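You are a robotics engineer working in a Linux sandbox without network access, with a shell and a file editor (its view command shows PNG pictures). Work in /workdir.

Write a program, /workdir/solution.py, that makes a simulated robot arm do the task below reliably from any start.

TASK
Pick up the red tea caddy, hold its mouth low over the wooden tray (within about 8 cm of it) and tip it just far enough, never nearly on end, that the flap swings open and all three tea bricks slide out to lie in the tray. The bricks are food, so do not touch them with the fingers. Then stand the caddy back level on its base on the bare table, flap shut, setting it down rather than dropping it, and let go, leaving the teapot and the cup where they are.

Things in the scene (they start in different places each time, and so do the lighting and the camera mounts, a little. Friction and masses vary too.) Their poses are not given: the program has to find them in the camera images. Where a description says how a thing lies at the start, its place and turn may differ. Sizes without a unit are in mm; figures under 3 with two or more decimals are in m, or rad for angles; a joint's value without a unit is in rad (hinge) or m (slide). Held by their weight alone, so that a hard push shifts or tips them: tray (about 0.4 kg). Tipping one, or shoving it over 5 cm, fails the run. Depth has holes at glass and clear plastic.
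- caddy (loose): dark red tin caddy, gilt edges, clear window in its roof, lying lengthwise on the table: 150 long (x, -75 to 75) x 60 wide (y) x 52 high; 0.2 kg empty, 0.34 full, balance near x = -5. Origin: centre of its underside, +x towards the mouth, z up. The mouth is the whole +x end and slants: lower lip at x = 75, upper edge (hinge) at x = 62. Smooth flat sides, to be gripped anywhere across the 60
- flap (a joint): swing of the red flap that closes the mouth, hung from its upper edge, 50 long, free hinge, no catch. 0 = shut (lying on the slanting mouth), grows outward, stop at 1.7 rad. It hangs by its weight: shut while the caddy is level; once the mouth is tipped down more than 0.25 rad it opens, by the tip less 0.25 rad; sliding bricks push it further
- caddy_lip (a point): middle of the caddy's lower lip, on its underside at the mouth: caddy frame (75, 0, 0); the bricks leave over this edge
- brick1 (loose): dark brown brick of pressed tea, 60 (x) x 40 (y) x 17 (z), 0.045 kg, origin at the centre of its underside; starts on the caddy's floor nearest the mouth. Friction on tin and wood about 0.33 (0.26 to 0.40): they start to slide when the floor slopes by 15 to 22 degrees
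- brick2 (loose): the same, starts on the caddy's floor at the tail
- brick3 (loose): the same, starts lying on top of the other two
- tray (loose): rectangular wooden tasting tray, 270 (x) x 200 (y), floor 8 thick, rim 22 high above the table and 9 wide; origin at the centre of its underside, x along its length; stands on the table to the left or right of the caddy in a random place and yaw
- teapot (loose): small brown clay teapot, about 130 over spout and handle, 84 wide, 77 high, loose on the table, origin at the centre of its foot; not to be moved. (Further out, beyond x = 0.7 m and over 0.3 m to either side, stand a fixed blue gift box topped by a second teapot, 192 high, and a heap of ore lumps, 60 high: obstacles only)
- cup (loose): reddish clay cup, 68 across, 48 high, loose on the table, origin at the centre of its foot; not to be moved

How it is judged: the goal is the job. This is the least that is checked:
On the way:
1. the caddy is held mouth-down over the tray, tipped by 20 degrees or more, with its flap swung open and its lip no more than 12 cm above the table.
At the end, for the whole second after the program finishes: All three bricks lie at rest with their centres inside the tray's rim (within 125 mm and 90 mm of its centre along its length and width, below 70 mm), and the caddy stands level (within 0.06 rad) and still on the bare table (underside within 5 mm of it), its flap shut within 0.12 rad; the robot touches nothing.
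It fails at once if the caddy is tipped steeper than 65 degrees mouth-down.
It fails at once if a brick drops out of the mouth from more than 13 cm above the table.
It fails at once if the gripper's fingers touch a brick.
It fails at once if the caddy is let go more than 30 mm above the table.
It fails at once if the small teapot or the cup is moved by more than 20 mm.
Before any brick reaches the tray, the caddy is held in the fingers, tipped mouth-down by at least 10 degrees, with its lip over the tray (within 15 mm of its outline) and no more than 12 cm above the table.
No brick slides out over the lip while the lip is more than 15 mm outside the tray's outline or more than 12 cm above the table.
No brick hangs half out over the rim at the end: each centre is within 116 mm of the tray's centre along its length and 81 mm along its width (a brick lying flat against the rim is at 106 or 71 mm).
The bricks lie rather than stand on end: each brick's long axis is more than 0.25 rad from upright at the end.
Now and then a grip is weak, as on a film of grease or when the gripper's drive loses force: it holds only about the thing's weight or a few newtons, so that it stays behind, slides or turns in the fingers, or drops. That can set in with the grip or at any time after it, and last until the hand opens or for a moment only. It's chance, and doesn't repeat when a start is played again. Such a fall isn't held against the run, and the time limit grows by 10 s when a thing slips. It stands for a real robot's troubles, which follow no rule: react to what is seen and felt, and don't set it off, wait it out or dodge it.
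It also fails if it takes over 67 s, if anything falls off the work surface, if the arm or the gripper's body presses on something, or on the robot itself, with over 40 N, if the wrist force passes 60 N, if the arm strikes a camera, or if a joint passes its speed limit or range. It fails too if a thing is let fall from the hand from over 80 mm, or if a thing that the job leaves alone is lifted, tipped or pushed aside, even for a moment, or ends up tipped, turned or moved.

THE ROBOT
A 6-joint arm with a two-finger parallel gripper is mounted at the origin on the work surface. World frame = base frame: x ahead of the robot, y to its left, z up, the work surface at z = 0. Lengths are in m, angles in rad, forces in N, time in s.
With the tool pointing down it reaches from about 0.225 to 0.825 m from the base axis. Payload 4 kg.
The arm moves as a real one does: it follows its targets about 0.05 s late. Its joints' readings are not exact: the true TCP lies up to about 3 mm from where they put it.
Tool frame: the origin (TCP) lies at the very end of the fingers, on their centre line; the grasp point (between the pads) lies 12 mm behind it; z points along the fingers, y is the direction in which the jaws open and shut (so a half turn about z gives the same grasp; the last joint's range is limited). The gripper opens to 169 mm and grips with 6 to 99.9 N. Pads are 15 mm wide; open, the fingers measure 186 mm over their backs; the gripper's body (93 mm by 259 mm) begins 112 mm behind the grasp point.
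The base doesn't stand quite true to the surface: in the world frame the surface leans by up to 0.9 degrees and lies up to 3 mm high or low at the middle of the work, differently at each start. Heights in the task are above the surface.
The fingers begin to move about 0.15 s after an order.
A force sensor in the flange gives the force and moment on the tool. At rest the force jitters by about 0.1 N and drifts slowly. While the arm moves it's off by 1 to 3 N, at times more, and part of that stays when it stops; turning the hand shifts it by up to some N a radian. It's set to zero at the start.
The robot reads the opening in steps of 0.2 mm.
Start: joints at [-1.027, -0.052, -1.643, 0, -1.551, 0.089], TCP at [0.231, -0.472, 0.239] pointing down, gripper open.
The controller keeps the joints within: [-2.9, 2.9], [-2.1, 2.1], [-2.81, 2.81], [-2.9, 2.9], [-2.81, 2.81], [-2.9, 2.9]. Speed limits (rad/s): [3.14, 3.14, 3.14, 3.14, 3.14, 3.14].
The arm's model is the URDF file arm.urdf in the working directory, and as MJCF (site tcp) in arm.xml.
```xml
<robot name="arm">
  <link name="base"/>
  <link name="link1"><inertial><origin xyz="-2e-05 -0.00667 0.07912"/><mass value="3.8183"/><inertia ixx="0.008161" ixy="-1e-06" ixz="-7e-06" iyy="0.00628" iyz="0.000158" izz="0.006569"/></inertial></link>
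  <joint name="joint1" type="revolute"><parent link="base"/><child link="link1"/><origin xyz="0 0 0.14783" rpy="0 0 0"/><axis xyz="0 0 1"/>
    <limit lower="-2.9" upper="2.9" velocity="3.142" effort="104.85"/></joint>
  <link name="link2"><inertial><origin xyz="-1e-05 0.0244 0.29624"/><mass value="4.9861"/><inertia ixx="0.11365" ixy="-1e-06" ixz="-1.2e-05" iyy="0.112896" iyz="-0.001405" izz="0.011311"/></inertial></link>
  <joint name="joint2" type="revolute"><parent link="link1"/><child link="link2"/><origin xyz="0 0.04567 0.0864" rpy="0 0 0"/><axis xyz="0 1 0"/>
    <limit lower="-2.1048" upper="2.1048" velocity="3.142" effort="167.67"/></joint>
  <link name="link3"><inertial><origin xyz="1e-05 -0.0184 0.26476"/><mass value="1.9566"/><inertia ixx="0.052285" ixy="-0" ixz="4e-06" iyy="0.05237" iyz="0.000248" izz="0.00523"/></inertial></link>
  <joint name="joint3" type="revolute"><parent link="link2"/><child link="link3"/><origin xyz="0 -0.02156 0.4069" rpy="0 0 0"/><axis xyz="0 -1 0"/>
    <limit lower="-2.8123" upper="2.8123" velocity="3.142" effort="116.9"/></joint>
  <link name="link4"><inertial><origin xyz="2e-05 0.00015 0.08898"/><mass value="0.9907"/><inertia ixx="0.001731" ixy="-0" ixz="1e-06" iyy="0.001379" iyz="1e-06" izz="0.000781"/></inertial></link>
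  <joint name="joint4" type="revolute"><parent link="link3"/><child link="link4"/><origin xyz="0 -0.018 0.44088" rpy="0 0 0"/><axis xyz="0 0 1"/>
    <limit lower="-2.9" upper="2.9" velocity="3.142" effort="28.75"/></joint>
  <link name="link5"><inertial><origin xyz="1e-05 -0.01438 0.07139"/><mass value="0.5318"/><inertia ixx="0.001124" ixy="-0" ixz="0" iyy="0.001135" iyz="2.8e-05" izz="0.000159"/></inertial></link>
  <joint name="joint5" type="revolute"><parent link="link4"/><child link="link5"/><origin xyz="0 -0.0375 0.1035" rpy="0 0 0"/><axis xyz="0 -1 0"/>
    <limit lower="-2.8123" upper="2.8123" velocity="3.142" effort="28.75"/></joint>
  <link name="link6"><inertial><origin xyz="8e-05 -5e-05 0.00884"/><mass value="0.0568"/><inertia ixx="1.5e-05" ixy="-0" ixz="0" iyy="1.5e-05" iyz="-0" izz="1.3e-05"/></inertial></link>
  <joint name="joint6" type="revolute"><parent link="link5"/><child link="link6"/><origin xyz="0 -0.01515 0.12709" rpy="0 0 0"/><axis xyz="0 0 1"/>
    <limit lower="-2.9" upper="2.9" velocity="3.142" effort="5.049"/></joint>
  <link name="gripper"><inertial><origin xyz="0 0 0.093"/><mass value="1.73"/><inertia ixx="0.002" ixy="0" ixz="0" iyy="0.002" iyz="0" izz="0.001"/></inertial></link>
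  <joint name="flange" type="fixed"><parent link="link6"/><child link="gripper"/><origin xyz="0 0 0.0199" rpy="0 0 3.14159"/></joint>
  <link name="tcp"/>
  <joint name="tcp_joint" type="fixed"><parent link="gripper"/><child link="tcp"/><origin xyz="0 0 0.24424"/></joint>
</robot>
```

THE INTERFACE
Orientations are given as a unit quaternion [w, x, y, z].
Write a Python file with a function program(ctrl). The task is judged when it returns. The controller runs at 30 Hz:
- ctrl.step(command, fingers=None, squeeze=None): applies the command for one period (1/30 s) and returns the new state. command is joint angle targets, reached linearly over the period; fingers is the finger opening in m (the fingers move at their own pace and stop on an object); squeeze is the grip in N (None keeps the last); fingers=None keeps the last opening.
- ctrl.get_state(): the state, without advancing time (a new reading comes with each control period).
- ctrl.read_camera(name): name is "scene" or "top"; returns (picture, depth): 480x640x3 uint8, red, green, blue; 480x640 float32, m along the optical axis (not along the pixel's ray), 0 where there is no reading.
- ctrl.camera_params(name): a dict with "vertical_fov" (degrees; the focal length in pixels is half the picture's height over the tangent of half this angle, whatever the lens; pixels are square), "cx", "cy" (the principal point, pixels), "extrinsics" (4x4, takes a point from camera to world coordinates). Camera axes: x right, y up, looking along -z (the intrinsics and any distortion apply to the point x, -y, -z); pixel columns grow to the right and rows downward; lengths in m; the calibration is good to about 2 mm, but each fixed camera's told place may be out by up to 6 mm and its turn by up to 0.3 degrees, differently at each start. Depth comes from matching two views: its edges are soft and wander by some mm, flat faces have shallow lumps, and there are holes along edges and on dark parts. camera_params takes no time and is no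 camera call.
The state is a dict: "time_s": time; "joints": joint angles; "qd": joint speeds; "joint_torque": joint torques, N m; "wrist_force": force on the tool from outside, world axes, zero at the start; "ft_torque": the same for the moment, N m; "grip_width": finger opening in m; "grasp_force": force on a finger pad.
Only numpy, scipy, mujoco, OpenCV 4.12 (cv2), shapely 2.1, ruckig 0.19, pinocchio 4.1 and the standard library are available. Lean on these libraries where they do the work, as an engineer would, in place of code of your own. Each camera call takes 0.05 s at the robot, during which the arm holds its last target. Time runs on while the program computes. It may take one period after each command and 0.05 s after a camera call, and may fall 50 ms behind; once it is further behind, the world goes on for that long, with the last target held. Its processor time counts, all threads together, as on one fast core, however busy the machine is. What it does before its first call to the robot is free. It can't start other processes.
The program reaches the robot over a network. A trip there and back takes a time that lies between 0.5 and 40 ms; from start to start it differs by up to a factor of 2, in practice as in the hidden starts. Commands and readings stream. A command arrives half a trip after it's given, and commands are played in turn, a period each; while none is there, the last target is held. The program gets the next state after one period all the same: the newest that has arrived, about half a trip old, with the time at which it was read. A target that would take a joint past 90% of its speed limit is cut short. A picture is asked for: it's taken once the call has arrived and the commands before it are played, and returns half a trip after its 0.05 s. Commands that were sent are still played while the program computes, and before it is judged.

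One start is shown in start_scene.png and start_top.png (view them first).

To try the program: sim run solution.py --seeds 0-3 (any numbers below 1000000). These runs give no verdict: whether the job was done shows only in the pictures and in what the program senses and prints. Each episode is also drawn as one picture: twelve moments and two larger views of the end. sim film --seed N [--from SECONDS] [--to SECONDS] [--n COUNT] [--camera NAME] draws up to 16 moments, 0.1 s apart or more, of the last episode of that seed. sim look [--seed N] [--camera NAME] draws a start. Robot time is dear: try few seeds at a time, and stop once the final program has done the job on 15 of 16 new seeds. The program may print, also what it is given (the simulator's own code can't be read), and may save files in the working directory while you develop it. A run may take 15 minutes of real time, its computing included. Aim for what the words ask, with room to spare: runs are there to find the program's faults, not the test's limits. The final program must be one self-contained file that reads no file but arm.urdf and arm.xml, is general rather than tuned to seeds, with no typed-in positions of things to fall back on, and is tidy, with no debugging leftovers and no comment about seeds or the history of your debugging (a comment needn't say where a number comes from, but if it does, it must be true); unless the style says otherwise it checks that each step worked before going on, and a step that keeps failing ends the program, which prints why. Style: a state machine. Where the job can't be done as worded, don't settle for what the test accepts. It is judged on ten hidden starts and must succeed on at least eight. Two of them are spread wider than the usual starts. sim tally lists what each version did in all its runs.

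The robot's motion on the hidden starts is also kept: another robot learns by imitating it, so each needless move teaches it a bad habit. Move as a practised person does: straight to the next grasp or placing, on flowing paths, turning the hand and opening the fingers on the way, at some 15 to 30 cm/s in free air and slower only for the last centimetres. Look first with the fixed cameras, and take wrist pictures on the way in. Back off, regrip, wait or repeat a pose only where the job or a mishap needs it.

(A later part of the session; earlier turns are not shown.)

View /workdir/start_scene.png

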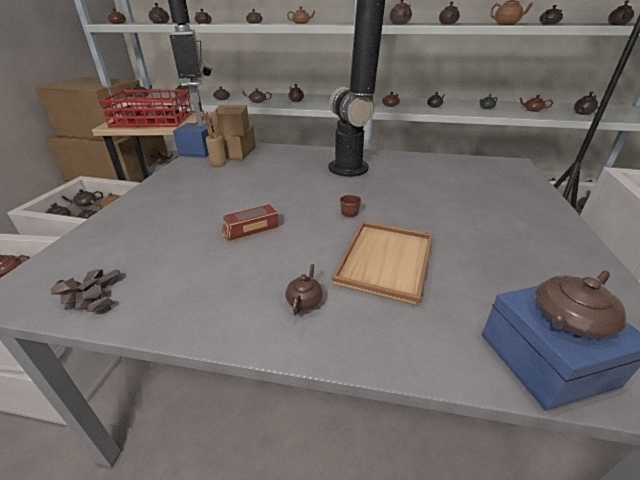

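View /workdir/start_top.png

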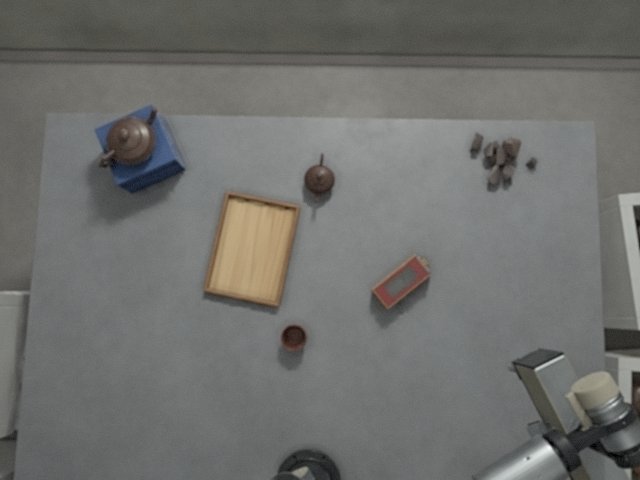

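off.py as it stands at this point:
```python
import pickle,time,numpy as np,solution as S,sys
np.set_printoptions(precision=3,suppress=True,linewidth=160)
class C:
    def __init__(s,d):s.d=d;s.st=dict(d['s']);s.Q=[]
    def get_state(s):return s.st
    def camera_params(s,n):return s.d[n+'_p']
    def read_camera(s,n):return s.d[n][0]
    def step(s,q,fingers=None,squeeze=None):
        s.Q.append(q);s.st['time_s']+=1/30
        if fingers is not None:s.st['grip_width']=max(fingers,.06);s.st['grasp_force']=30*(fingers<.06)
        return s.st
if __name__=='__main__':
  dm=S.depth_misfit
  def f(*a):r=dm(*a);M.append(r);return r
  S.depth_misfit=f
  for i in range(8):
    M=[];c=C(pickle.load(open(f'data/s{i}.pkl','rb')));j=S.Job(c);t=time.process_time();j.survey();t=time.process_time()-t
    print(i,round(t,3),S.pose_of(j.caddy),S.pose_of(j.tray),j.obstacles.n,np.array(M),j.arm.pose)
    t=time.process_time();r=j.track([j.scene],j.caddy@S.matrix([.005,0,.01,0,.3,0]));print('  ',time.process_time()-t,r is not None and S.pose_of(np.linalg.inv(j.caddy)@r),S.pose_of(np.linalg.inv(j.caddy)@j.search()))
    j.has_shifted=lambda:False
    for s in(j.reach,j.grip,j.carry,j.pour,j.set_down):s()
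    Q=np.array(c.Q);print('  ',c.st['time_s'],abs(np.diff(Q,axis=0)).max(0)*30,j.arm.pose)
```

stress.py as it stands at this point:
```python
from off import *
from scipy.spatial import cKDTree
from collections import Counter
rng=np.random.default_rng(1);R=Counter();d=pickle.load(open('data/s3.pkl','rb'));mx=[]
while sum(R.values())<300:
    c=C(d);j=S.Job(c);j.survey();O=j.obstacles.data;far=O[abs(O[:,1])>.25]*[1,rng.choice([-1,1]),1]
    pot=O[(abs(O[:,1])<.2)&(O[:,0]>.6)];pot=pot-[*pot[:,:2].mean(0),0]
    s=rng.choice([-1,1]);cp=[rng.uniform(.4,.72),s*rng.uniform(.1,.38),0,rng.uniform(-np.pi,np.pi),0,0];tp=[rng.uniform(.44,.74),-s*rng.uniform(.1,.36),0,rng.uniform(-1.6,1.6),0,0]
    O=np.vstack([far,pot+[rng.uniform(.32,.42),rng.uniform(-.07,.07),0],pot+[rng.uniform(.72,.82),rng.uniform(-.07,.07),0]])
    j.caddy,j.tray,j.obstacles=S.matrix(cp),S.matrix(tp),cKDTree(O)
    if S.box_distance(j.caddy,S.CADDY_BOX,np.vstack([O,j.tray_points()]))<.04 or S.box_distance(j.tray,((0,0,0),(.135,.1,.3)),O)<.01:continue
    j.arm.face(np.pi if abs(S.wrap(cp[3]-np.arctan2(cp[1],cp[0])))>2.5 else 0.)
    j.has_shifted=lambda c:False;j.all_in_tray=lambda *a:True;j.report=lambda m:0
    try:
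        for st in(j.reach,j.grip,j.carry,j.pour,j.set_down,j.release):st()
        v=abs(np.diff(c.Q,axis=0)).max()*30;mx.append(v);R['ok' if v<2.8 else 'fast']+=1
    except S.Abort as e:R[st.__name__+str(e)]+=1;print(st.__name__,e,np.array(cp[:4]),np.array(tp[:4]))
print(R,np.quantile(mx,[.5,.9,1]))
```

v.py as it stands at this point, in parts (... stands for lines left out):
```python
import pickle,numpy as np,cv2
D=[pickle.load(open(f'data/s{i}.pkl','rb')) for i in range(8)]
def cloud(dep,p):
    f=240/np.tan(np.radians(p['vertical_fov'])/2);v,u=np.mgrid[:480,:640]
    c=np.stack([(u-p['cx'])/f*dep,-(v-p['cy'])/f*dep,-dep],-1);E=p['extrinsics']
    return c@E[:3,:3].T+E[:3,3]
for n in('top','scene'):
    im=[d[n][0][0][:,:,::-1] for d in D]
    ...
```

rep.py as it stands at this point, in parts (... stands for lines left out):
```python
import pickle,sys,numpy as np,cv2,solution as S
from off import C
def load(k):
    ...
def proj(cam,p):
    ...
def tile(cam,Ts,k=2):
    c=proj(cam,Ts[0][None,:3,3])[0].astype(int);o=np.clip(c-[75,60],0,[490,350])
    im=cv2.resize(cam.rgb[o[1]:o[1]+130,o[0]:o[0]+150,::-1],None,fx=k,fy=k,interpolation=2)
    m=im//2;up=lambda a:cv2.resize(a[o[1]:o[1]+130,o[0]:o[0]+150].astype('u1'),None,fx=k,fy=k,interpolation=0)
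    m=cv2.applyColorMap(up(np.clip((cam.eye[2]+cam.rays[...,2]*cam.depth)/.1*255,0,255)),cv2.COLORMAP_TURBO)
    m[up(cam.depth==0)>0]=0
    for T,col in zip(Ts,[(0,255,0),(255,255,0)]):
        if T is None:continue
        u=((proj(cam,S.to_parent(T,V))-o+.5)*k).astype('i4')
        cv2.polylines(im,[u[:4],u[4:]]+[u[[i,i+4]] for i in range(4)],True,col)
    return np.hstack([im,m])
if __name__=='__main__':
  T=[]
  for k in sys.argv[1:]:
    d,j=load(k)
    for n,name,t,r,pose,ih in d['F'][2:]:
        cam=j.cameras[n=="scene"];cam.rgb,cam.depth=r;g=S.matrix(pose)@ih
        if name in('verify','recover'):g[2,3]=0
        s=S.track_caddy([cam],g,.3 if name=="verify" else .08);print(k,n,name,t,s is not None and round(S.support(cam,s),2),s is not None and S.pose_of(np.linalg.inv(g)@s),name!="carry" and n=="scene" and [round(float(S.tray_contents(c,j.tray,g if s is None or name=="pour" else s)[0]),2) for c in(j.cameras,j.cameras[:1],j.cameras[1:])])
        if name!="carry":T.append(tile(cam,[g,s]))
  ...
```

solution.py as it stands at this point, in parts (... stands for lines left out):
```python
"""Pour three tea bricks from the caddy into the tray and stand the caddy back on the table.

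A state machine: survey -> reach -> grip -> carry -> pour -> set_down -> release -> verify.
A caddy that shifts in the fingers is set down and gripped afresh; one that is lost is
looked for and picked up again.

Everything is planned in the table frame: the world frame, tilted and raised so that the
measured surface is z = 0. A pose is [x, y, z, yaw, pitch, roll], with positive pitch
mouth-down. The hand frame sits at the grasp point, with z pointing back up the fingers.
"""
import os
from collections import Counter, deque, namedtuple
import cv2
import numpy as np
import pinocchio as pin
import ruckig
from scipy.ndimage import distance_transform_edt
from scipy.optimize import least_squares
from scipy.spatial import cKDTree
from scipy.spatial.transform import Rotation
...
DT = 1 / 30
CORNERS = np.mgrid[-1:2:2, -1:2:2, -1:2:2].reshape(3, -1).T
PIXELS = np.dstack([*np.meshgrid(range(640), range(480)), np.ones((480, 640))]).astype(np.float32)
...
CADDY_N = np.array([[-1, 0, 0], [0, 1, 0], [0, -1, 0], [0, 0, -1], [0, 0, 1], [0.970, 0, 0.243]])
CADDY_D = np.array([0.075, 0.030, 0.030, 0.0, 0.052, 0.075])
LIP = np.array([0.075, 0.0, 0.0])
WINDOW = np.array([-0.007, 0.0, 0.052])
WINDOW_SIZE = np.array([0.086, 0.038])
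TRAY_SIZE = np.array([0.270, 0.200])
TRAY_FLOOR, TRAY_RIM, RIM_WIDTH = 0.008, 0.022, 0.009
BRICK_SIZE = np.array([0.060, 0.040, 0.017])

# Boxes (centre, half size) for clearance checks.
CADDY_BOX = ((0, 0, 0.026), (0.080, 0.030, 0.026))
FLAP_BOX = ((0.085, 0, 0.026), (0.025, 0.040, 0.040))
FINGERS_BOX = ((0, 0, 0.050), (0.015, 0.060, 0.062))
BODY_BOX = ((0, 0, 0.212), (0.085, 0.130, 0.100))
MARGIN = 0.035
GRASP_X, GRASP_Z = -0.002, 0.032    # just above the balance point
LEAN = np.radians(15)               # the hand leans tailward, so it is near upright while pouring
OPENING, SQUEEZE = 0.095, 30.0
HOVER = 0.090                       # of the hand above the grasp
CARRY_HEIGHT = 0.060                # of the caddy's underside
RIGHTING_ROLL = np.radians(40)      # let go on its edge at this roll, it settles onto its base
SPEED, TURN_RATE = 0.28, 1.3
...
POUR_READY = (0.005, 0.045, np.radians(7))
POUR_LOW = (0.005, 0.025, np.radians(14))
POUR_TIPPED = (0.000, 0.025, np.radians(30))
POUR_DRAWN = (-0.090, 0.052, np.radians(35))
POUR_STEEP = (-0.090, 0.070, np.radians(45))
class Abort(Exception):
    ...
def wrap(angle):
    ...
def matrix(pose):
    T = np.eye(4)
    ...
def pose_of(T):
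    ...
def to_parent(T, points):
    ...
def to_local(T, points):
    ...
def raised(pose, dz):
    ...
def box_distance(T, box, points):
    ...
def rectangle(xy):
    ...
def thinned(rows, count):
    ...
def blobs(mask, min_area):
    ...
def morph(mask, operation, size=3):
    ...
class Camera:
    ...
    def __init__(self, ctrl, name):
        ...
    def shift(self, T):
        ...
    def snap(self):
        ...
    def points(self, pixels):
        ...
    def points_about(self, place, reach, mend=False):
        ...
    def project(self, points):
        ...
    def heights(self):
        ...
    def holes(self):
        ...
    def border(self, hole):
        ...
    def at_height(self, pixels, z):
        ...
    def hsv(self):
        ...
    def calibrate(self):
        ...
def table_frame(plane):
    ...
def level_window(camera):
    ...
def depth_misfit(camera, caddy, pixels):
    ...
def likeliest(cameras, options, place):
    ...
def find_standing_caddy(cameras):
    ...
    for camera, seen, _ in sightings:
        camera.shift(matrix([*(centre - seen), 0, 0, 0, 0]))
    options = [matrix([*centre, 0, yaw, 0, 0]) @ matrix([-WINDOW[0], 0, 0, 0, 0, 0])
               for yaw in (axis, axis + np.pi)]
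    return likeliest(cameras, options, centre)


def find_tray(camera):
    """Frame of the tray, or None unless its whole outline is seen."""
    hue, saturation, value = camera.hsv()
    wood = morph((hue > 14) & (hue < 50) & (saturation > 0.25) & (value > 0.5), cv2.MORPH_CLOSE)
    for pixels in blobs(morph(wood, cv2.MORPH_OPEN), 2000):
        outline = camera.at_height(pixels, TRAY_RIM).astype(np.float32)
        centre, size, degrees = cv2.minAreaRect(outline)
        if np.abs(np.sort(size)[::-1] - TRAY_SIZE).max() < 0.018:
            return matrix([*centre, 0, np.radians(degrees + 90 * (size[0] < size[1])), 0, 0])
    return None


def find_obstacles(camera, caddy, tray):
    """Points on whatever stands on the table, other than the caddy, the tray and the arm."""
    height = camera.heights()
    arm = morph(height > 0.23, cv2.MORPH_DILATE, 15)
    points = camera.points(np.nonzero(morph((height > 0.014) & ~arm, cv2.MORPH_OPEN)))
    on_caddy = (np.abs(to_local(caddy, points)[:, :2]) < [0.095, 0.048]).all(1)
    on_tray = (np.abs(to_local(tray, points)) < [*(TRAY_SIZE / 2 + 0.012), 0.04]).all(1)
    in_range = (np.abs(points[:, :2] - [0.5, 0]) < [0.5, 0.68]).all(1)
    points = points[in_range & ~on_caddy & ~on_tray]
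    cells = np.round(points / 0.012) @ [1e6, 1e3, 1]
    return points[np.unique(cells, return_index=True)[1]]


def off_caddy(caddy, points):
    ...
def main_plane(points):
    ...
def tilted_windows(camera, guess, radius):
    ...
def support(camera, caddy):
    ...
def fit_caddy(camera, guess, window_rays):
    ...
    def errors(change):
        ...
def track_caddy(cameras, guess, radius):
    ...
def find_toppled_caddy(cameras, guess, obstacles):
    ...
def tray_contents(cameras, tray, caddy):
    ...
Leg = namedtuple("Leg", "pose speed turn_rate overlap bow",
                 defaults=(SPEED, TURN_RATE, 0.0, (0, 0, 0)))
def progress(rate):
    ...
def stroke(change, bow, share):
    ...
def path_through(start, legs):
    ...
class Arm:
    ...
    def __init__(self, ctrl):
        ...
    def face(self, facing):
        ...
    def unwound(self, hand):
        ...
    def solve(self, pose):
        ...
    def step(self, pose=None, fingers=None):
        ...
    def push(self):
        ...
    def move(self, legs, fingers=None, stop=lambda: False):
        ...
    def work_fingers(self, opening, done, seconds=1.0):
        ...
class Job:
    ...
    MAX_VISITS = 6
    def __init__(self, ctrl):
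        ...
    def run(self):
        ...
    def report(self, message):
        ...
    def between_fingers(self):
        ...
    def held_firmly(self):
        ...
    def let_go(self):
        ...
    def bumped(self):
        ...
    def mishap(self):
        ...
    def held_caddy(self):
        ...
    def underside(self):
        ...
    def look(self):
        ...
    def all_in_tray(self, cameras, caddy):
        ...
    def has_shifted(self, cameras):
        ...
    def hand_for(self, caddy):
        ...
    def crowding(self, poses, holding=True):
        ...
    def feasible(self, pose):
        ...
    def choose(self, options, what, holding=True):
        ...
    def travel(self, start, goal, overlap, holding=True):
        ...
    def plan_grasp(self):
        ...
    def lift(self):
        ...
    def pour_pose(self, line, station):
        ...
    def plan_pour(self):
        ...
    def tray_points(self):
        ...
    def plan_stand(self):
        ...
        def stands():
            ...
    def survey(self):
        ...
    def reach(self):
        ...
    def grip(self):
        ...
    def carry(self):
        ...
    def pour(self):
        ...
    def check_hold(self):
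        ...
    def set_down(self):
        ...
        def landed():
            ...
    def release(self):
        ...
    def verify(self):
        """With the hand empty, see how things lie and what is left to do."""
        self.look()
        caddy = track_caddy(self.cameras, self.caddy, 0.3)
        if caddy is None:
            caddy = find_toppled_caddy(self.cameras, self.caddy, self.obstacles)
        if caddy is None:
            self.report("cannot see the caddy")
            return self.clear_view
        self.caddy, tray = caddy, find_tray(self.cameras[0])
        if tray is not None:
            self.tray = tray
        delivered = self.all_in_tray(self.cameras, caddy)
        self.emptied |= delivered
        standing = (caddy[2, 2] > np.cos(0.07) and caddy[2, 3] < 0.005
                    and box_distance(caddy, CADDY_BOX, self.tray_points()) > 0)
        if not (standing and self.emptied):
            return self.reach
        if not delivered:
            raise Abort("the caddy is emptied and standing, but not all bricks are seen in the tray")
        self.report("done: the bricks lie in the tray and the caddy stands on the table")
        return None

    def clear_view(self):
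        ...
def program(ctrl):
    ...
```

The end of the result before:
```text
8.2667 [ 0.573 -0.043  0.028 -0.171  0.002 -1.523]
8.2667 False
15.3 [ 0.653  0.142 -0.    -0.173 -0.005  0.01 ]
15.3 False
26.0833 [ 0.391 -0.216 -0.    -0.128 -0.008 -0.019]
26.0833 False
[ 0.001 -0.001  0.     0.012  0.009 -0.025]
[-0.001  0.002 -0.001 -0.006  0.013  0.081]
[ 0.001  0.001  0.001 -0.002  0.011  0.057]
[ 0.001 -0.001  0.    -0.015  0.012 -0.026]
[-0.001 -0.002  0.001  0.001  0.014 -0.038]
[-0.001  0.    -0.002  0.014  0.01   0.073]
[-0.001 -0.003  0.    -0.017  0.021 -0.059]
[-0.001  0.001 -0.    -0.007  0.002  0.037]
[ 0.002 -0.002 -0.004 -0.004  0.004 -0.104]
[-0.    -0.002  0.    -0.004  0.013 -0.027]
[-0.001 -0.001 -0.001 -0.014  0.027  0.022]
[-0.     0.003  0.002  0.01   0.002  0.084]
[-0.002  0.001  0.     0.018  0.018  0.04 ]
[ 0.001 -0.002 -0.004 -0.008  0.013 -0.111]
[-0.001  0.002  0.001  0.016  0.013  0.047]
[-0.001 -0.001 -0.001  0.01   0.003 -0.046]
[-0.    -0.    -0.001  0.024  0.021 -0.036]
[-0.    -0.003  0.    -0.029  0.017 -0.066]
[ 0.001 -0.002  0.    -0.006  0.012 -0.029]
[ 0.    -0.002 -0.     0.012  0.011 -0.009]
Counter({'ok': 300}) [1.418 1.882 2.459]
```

```bash
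cd /workdir; cat ed.py - > e6.py <<'E'
cut("def find_tray","def find_obstacles",'''def find_tray(camera):
    """Frame of the tray, by its colour or else its height; None unless its whole outline is seen."""
    hue, saturation, value = camera.hsv()
    height = cv2.medianBlur(camera.heights().astype(np.float32), 5)
    wood = (hue > 14) & (hue < 50) & (saturation > 0.25) & (value > 0.5)
    for mask, level in ((wood, TRAY_RIM), (height > 0.011, 0.011)):
        for pixels in blobs(morph(mask & (height < 0.04), cv2.MORPH_CLOSE), 500):
            centre, size, degrees = cv2.minAreaRect(camera.at_height(pixels, level).astype(np.float32))
            if np.abs(np.sort(size)[::-1] - TRAY_SIZE).max() < 0.018:
                return matrix([*centre, 0, np.radians(degrees + 90 * (size[0] < size[1])), 0, 0])
    return None


''')
rep("    cells = np.round","    points[:, 2] = np.maximum(points[:, 2], CUP_HEIGHT)     # thin walls read too low\n    cells = np.round")
rep("BRICK_SIZE = ","CUP_HEIGHT = 0.048\nBRICK_SIZE = ")
rep('''looked for and picked up again.''','''looked for and picked up again, after being rolled back if it has fallen on its side.''')
open('solution.py','w').write(s)
E
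python e6.py; cat > tt.py <<'E'
from off import *
import cv2
m=cv2.minAreaRect
def f(p):r=m(p);print(np.sort(r[1]),end='');return r
cv2.minAreaRect=f
for i in range(8):
    j=S.Job(C(pickle.load(open(f'data/s{i}.pkl','rb'))));j.survey();t=j.cameras[0];t.rgb=t.rgb*0;r=S.find_tray(t);O=j.obstacles.data;O=O[abs(O[:,1])<.2]
    print(S.pose_of(j.tray)[[0,1,3]],r is not None and S.pose_of(r)[[0,1,3]],((O[:,0]>.2)&(O[:,0]<.55)).sum(),(O[:,0]>.55).sum())
E
python tt.py; python stress.py | tail -5; sim run solution.py --seeds 100-107
```

```text
[0.204 0.272][0.206 0.278][ 0.506 -0.127  0.158] [ 0.507 -0.128  0.157] 31 82
[0.203 0.272][0.175 0.207][0.098 0.126][0.145 0.207][0.585 0.281 3.08 ] False 88 27
[0.206 0.272][0.209 0.277][ 0.552 -0.214  2.825] [ 0.552 -0.213  2.852] 77 27
[0.204 0.27 ][0.21  0.274][0.607 0.305 2.912] [0.61  0.307 2.881] 30 79
[0.202 0.27 ][0.206 0.276][ 0.519 -0.137  2.91 ] [ 0.52  -0.139  2.897] 81 30
[0.202 0.271][0.208 0.272][0.611 0.26  2.817] [0.611 0.264 2.831] 27 86
[0.202 0.274][0.205 0.276][ 0.668 -0.159  3.022] [ 0.67  -0.161  3.039] 84 32
[0.2   0.272][0.208 0.277][0.595 0.273 0.229] [0.599 0.275 0.239] 34 89
Counter({'ok': 300}) [1.421 1.881 2.459]
seed 100: ran (16.02 s)
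  peaks (forces smoothed over 0.04 s; joint_speed as a share of its limit): {'wrist_N': 9.65, 'joint_speed': 0.45}
  printed:
     11.4 s: 2.7 bricks' worth seen in the tray
     14.6 s: done: the bricks lie in the tray and the caddy stands on the table
seed 101: ran (12.98 s)
  peaks (forces smoothed over 0.04 s; joint_speed as a share of its limit): {'wrist_N': 5.8, 'joint_speed': 0.4}
  printed:
      8.3 s: 2.9 bricks' worth seen in the tray
     11.6 s: done: the bricks lie in the tray and the caddy stands on the table
seed 102: ran (14.52 s)
  peaks (forces smoothed over 0.04 s; joint_speed as a share of its limit): {'wrist_N': 9.21, 'joint_speed': 0.38}
  printed:
      9.8 s: 2.9 bricks' worth seen in the tray
     13.1 s: done: the bricks lie in the tray and the caddy stands on the table
seed 103: ran (13.32 s)
  peaks (forces smoothed over 0.04 s; joint_speed as a share of its limit): {'wrist_N': 7.84, 'joint_speed': 0.4}
  printed:
      8.7 s: 3.1 bricks' worth seen in the tray
     11.9 s: done: the bricks lie in the tray and the caddy stands on the table
seed 104: ran (15.98 s)
  peaks (forces smoothed over 0.04 s; joint_speed as a share of its limit): {'wrist_N': 7.71, 'joint_speed': 0.35}
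  printed:
     11.1 s: 2.9 bricks' worth seen in the tray
     14.6 s: done: the bricks lie in the tray and the caddy stands on the table
seed 105: ran (14.61 s)
  peaks (forces smoothed over 0.04 s; joint_speed as a share of its limit): {'wrist_N': 9.04, 'joint_speed': 0.53}
  printed:
     10.0 s: 3.0 bricks' worth seen in the tray
     13.2 s: done: the bricks lie in the tray and the caddy stands on the table
seed 106: ran (14.28 s)
  peaks (forces smoothed over 0.04 s; joint_speed as a share of its limit): {'wrist_N': 6.81, 'joint_speed': 0.25}
  printed:
      9.3 s: 2.8 bricks' worth seen in the tray
     12.8 s: done: the bricks lie in the tray and the caddy stands on the table
seed 107: ran (19.08 s)
  peaks (forces smoothed over 0.04 s; joint_speed as a share of its limit): {'wrist_N': 13.01, 'joint_speed': 0.35}
  printed:
     10.6 s: 2.9 bricks' worth seen in the tray
     17.7 s: done: the bricks lie in the tray and the caddy stands on the table
seed 100 drawn, picture: /workdir/pics/film_27_100.png
seed 101 drawn, picture: /workdir/pics/film_27_101.png
seed 102 drawn, picture: /workdir/pics/film_27_102.png
seed 103 drawn, picture: /workdir/pics/film_27_103.png
seed 104 drawn, picture: /workdir/pics/film_27_104.png
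seed 105 drawn, picture: /workdir/pics/film_27_105.png
seed 106 drawn, picture: /workdir/pics/film_27_106.png
seed 107 drawn, picture: /workdir/pics/film_27_107.png
8 run
```

View /workdir/pics/film_27_107.png

```bash
cd /workdir; cat > ends.py <<'E'
import sys,cv2,numpy as np
T=[cv2.resize(cv2.imread(f)[675:],None,fx=.8,fy=.8,interpolation=3) for f in sys.argv[1:]];T+=[T[0]*0]*(len(T)%2)
cv2.imwrite('pics/ends.png',np.vstack([np.hstack(T[i:i+2]) for i in range(0,len(T),2)]))
E
python ends.py pics/film_27_*
```

View /workdir/pics/ends.png

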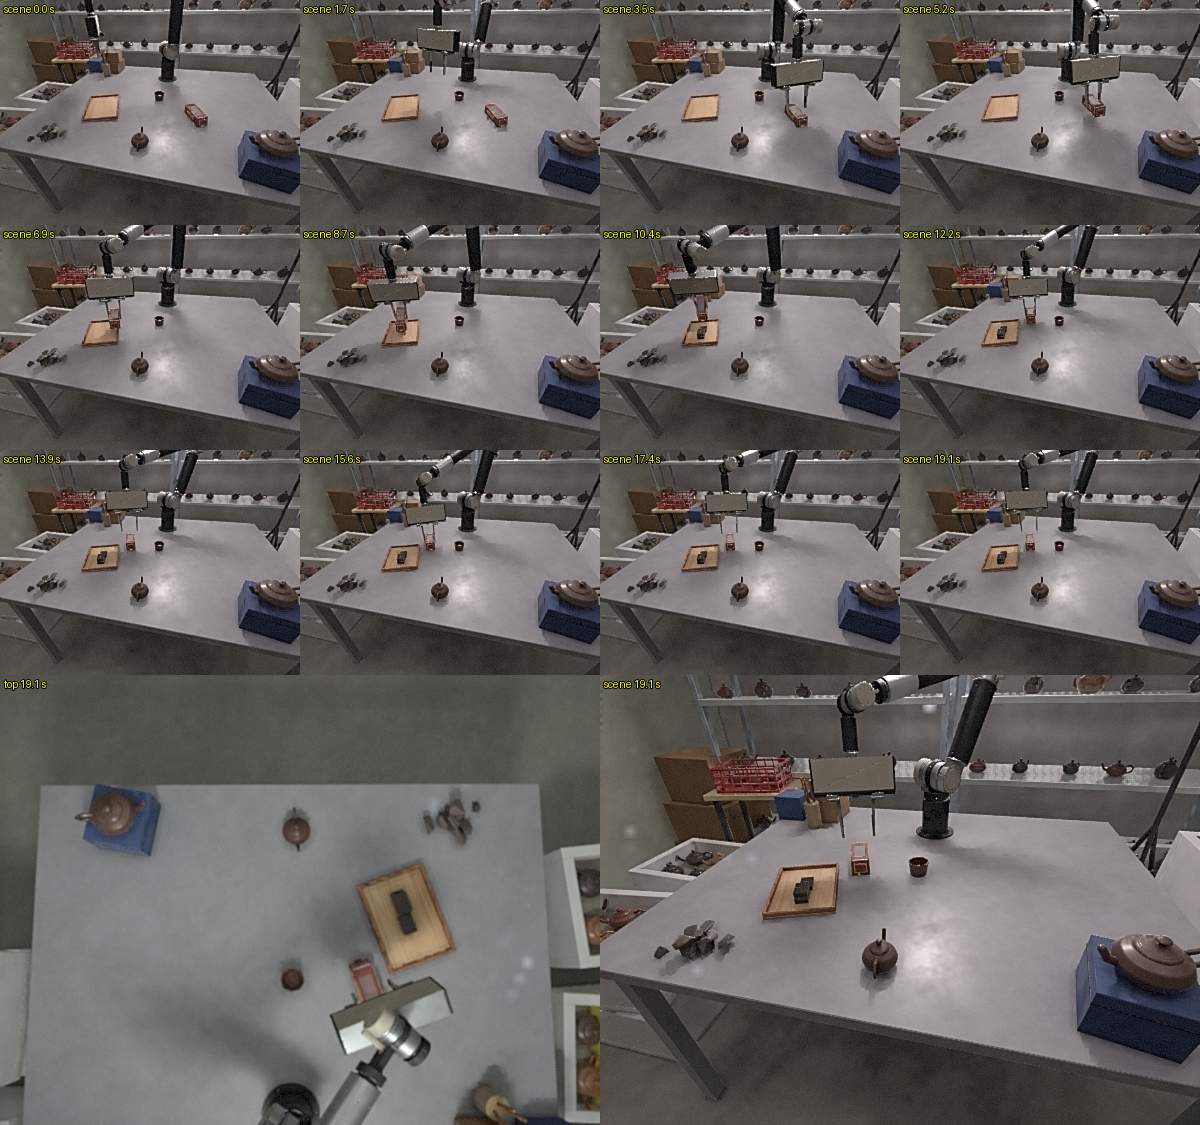

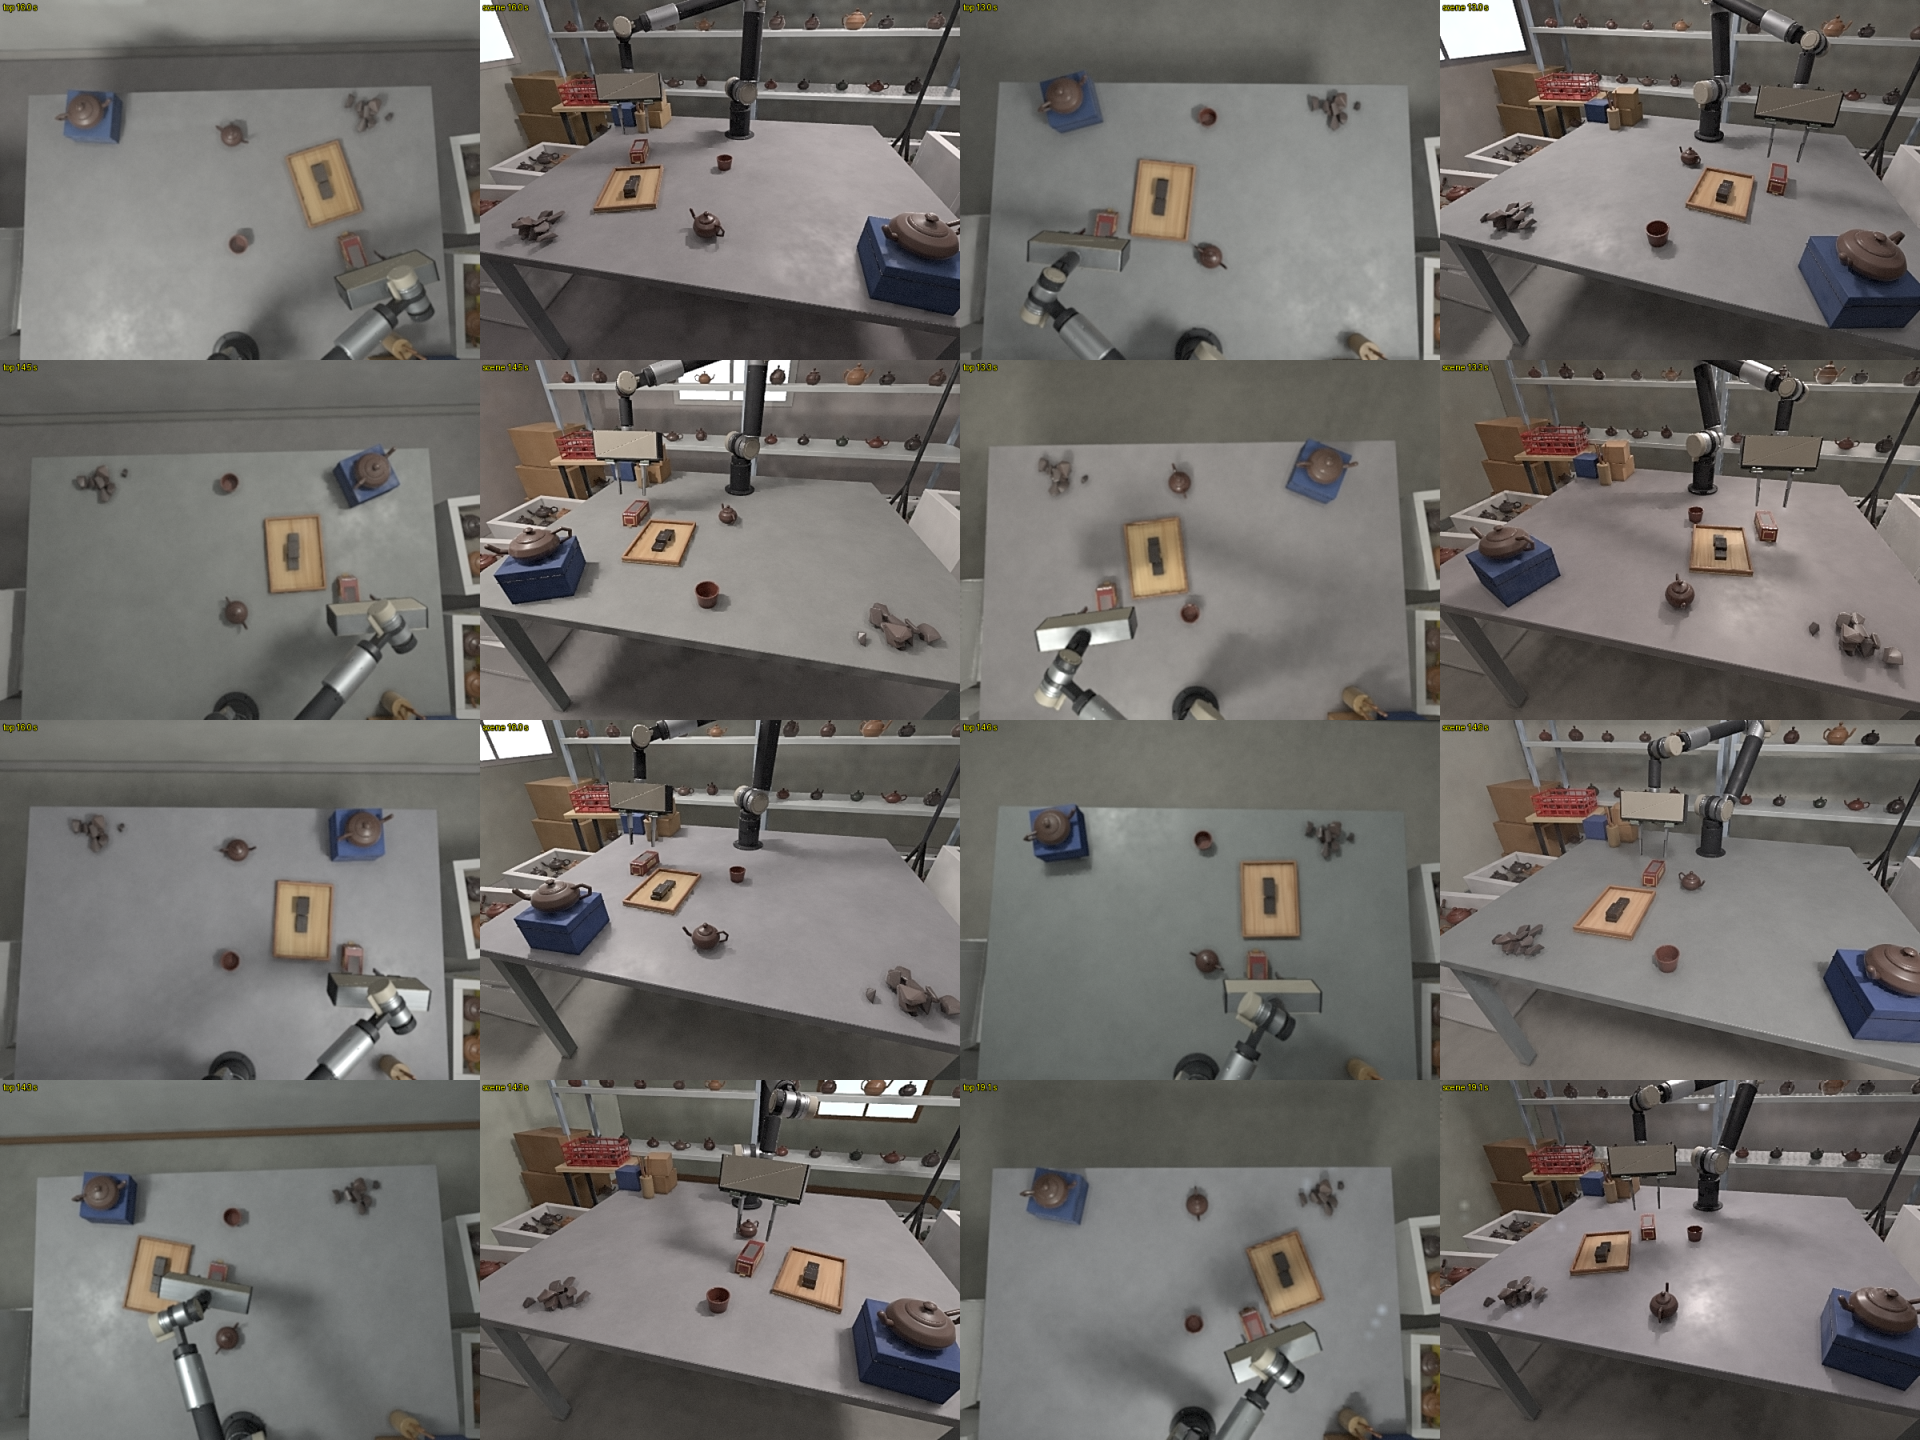

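```bash
cd /workdir; cat ed.py - > e7.py <<'E'
cut("        standing = (caddy[2, 2]","        if not delivered",'''        # The tilt is seen only roughly, but with nothing near to lean on the caddy lies flat.
        flat = matrix(pose_of(caddy) * [1, 1, 0, 1, 0, 0])
        props = np.vstack([self.tray_points(), self.obstacles.data])
        standing = (caddy[2, 2] > np.cos(0.25) and caddy[2, 3] < 0.010
                    and box_distance(flat, CADDY_BOX, props) > 0.005)
        if standing:
            self.caddy = flat
        else:
            self.report("the caddy does not stand free on the table")
        if not (standing and self.emptied):
            return self.reach
''')
open('solution.py','w').write(s)
E
python e7.py
(cat solution.py; echo "FAULT=('x',)"; sed 's/^        st=s.c.step(q,fingers=fingers,squeeze=squeeze); /        global GRASP_X\n        GRASP_X=-0.002; weak="release" not in s.seen\n        st=dict(s.c.step(q,fingers=fingers,squeeze=6 if weak else squeeze)); st["grasp_force"]*=5 if weak else 1; /' wrap.txt; echo GRASP_X=0.025) > dev_turn.py; sim run dev_turn.py --seeds 9; sim film --seed 103 --from 5.6 --to 9.2 --n 12 --camera scene
```

```text
seed 9: ran (24.02 s, 0.12 s of it while the program computed)
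  peaks (forces smoothed over 0.04 s; joint_speed as a share of its limit): {'wrist_N': 11.91, 'joint_speed': 0.39}
  printed:
    [survey 0.0] [reach 0.0] [grip 3.1] [carry 3.5]   6.2 s: the held caddy's window is out of sight
    [pour 6.2]   9.3 s: the held caddy's window is out of sight
      9.3 s: 1.3 bricks' worth seen in the tray
     10.4 s: the held caddy's window is out of sight
     10.4 s: 1.8 bricks' worth seen in the tray
    [set_down 10.4]  12.0 s: the caddy met something
     12.0 s: the held caddy's window is out of sight
    [set_down 12.0]  12.1 s: the caddy met something
     12.1 s: the caddy slid 5 mm and turned -9 degrees in the fingers
    [release 12.1] [verify 13.4]  13.4 s: the caddy does not stand free on the table
    [reach 13.4] [grip 14.9] [set_down 15.2]  15.4 s: the caddy met something
    [release 15.4] [verify 16.7]  16.7 s: the caddy does not stand free on the table
    [reach 16.7] [grip 17.9] [set_down 18.3] [release 21.3] [verify 22.5] Stopped: the caddy is emptied and standing, but not all bricks are seen in the tray
    log 44967
seed 9 drawn, picture: /workdir/pics/film_28_9.png
1 run
picture: /workdir/pics/part_0_103.png
```

View /workdir/pics/film_28_9.png

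View /workdir/pics/part_0_103.png

```bash
cd /workdir; sed -i 's/if name!="carry":T.append/if n=="scene":T.append/; s/,k=2)/,k=3)/' rep.py; python rep.py 44967f; cp data/l44967f.pkl data/lturn.pkl
```

View /workdir/pics/t.png

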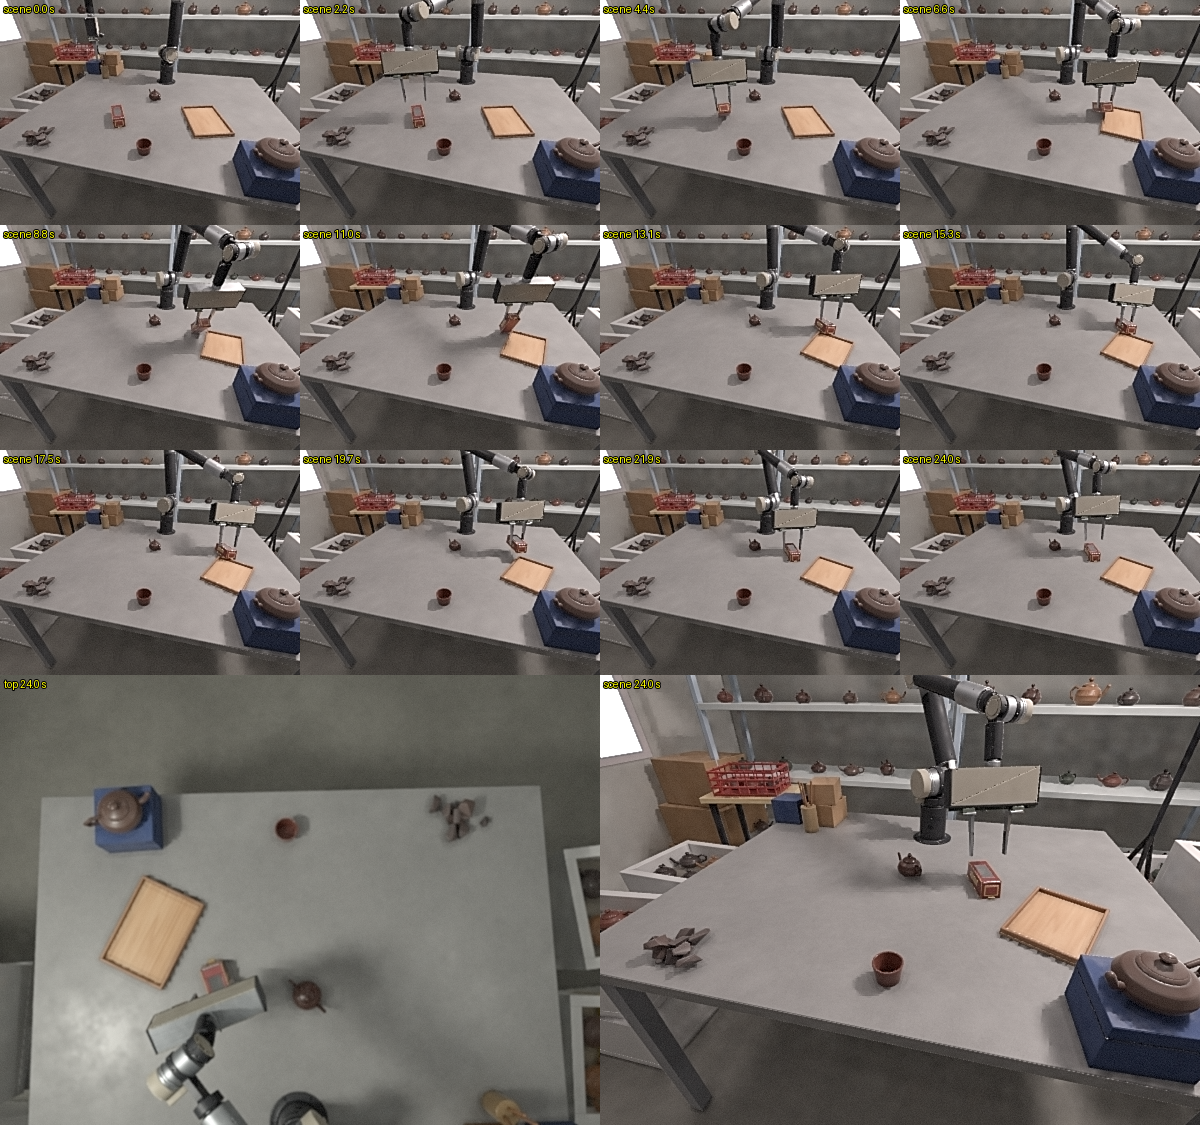

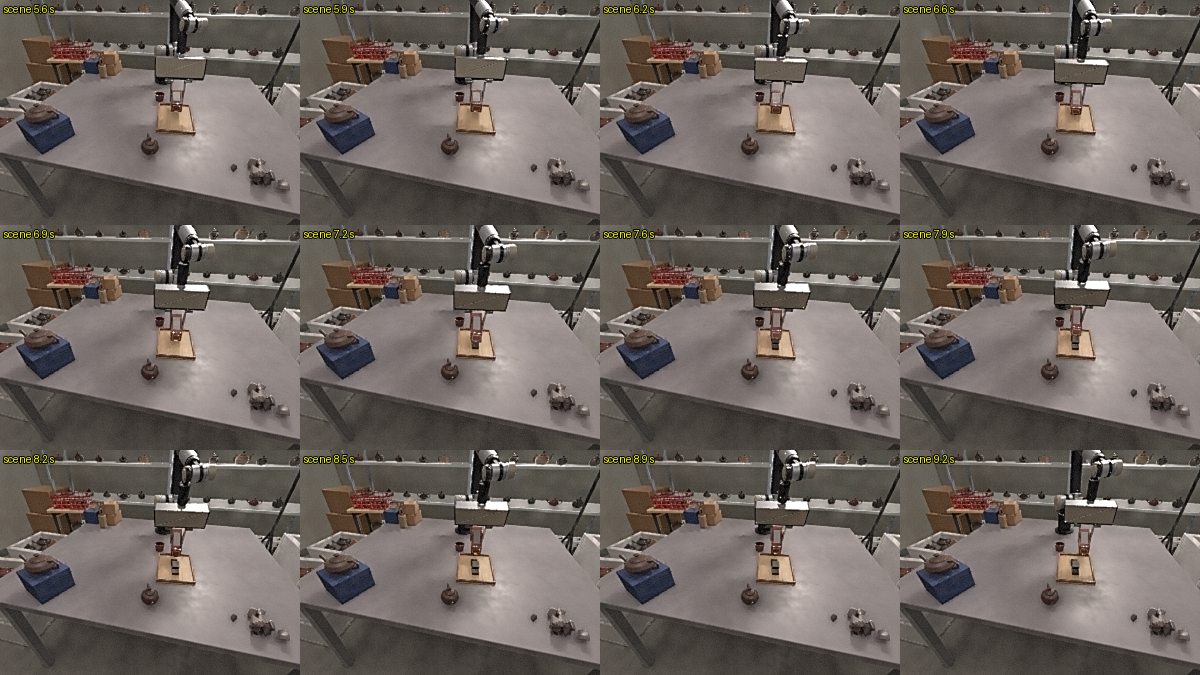

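```text
44967f scene carry 6.1833 False False False
44967f scene pour 9.275 False False [0.21, 0.01, 1.3]
44967f scene pour 10.4333 False False [0.29, 0.01, 1.81]
44967f top set_down 11.9583 False False False
44967f scene set_down 11.9583 False False [1.18, 1.33, 1.55]
44967f top set_down 12.1083 False False False
44967f scene set_down 12.1083 0.43 [ 0.001  0.005 -0.001  0.009 -0.162 -0.039] [1.17, 1.33, 1.42]
44967f top verify 13.4333 False False False
44967f scene verify 13.4333 0.76 [ 0.003  0.003  0.014  0.005  0.029 -0.14 ] [1.19, 1.33, 1.56]
44967f top set_down 15.3583 False False False
44967f scene set_down 15.3583 0.63 [ 0.001  0.004  0.     0.031 -0.003  0.01 ] [0.99, 1.0, 1.48]
44967f top verify 16.6833 False False False
44967f scene verify 16.6833 0.7 [ 0.002  0.002  0.014  0.036 -0.005  0.016] [1.16, 1.43, 1.37]
44967f top verify 22.475 False False False
44967f scene verify 22.475 0.96 [ 0.001  0.004  0.    -0.008  0.009  0.013] [1.37, 1.48, 1.54]
```

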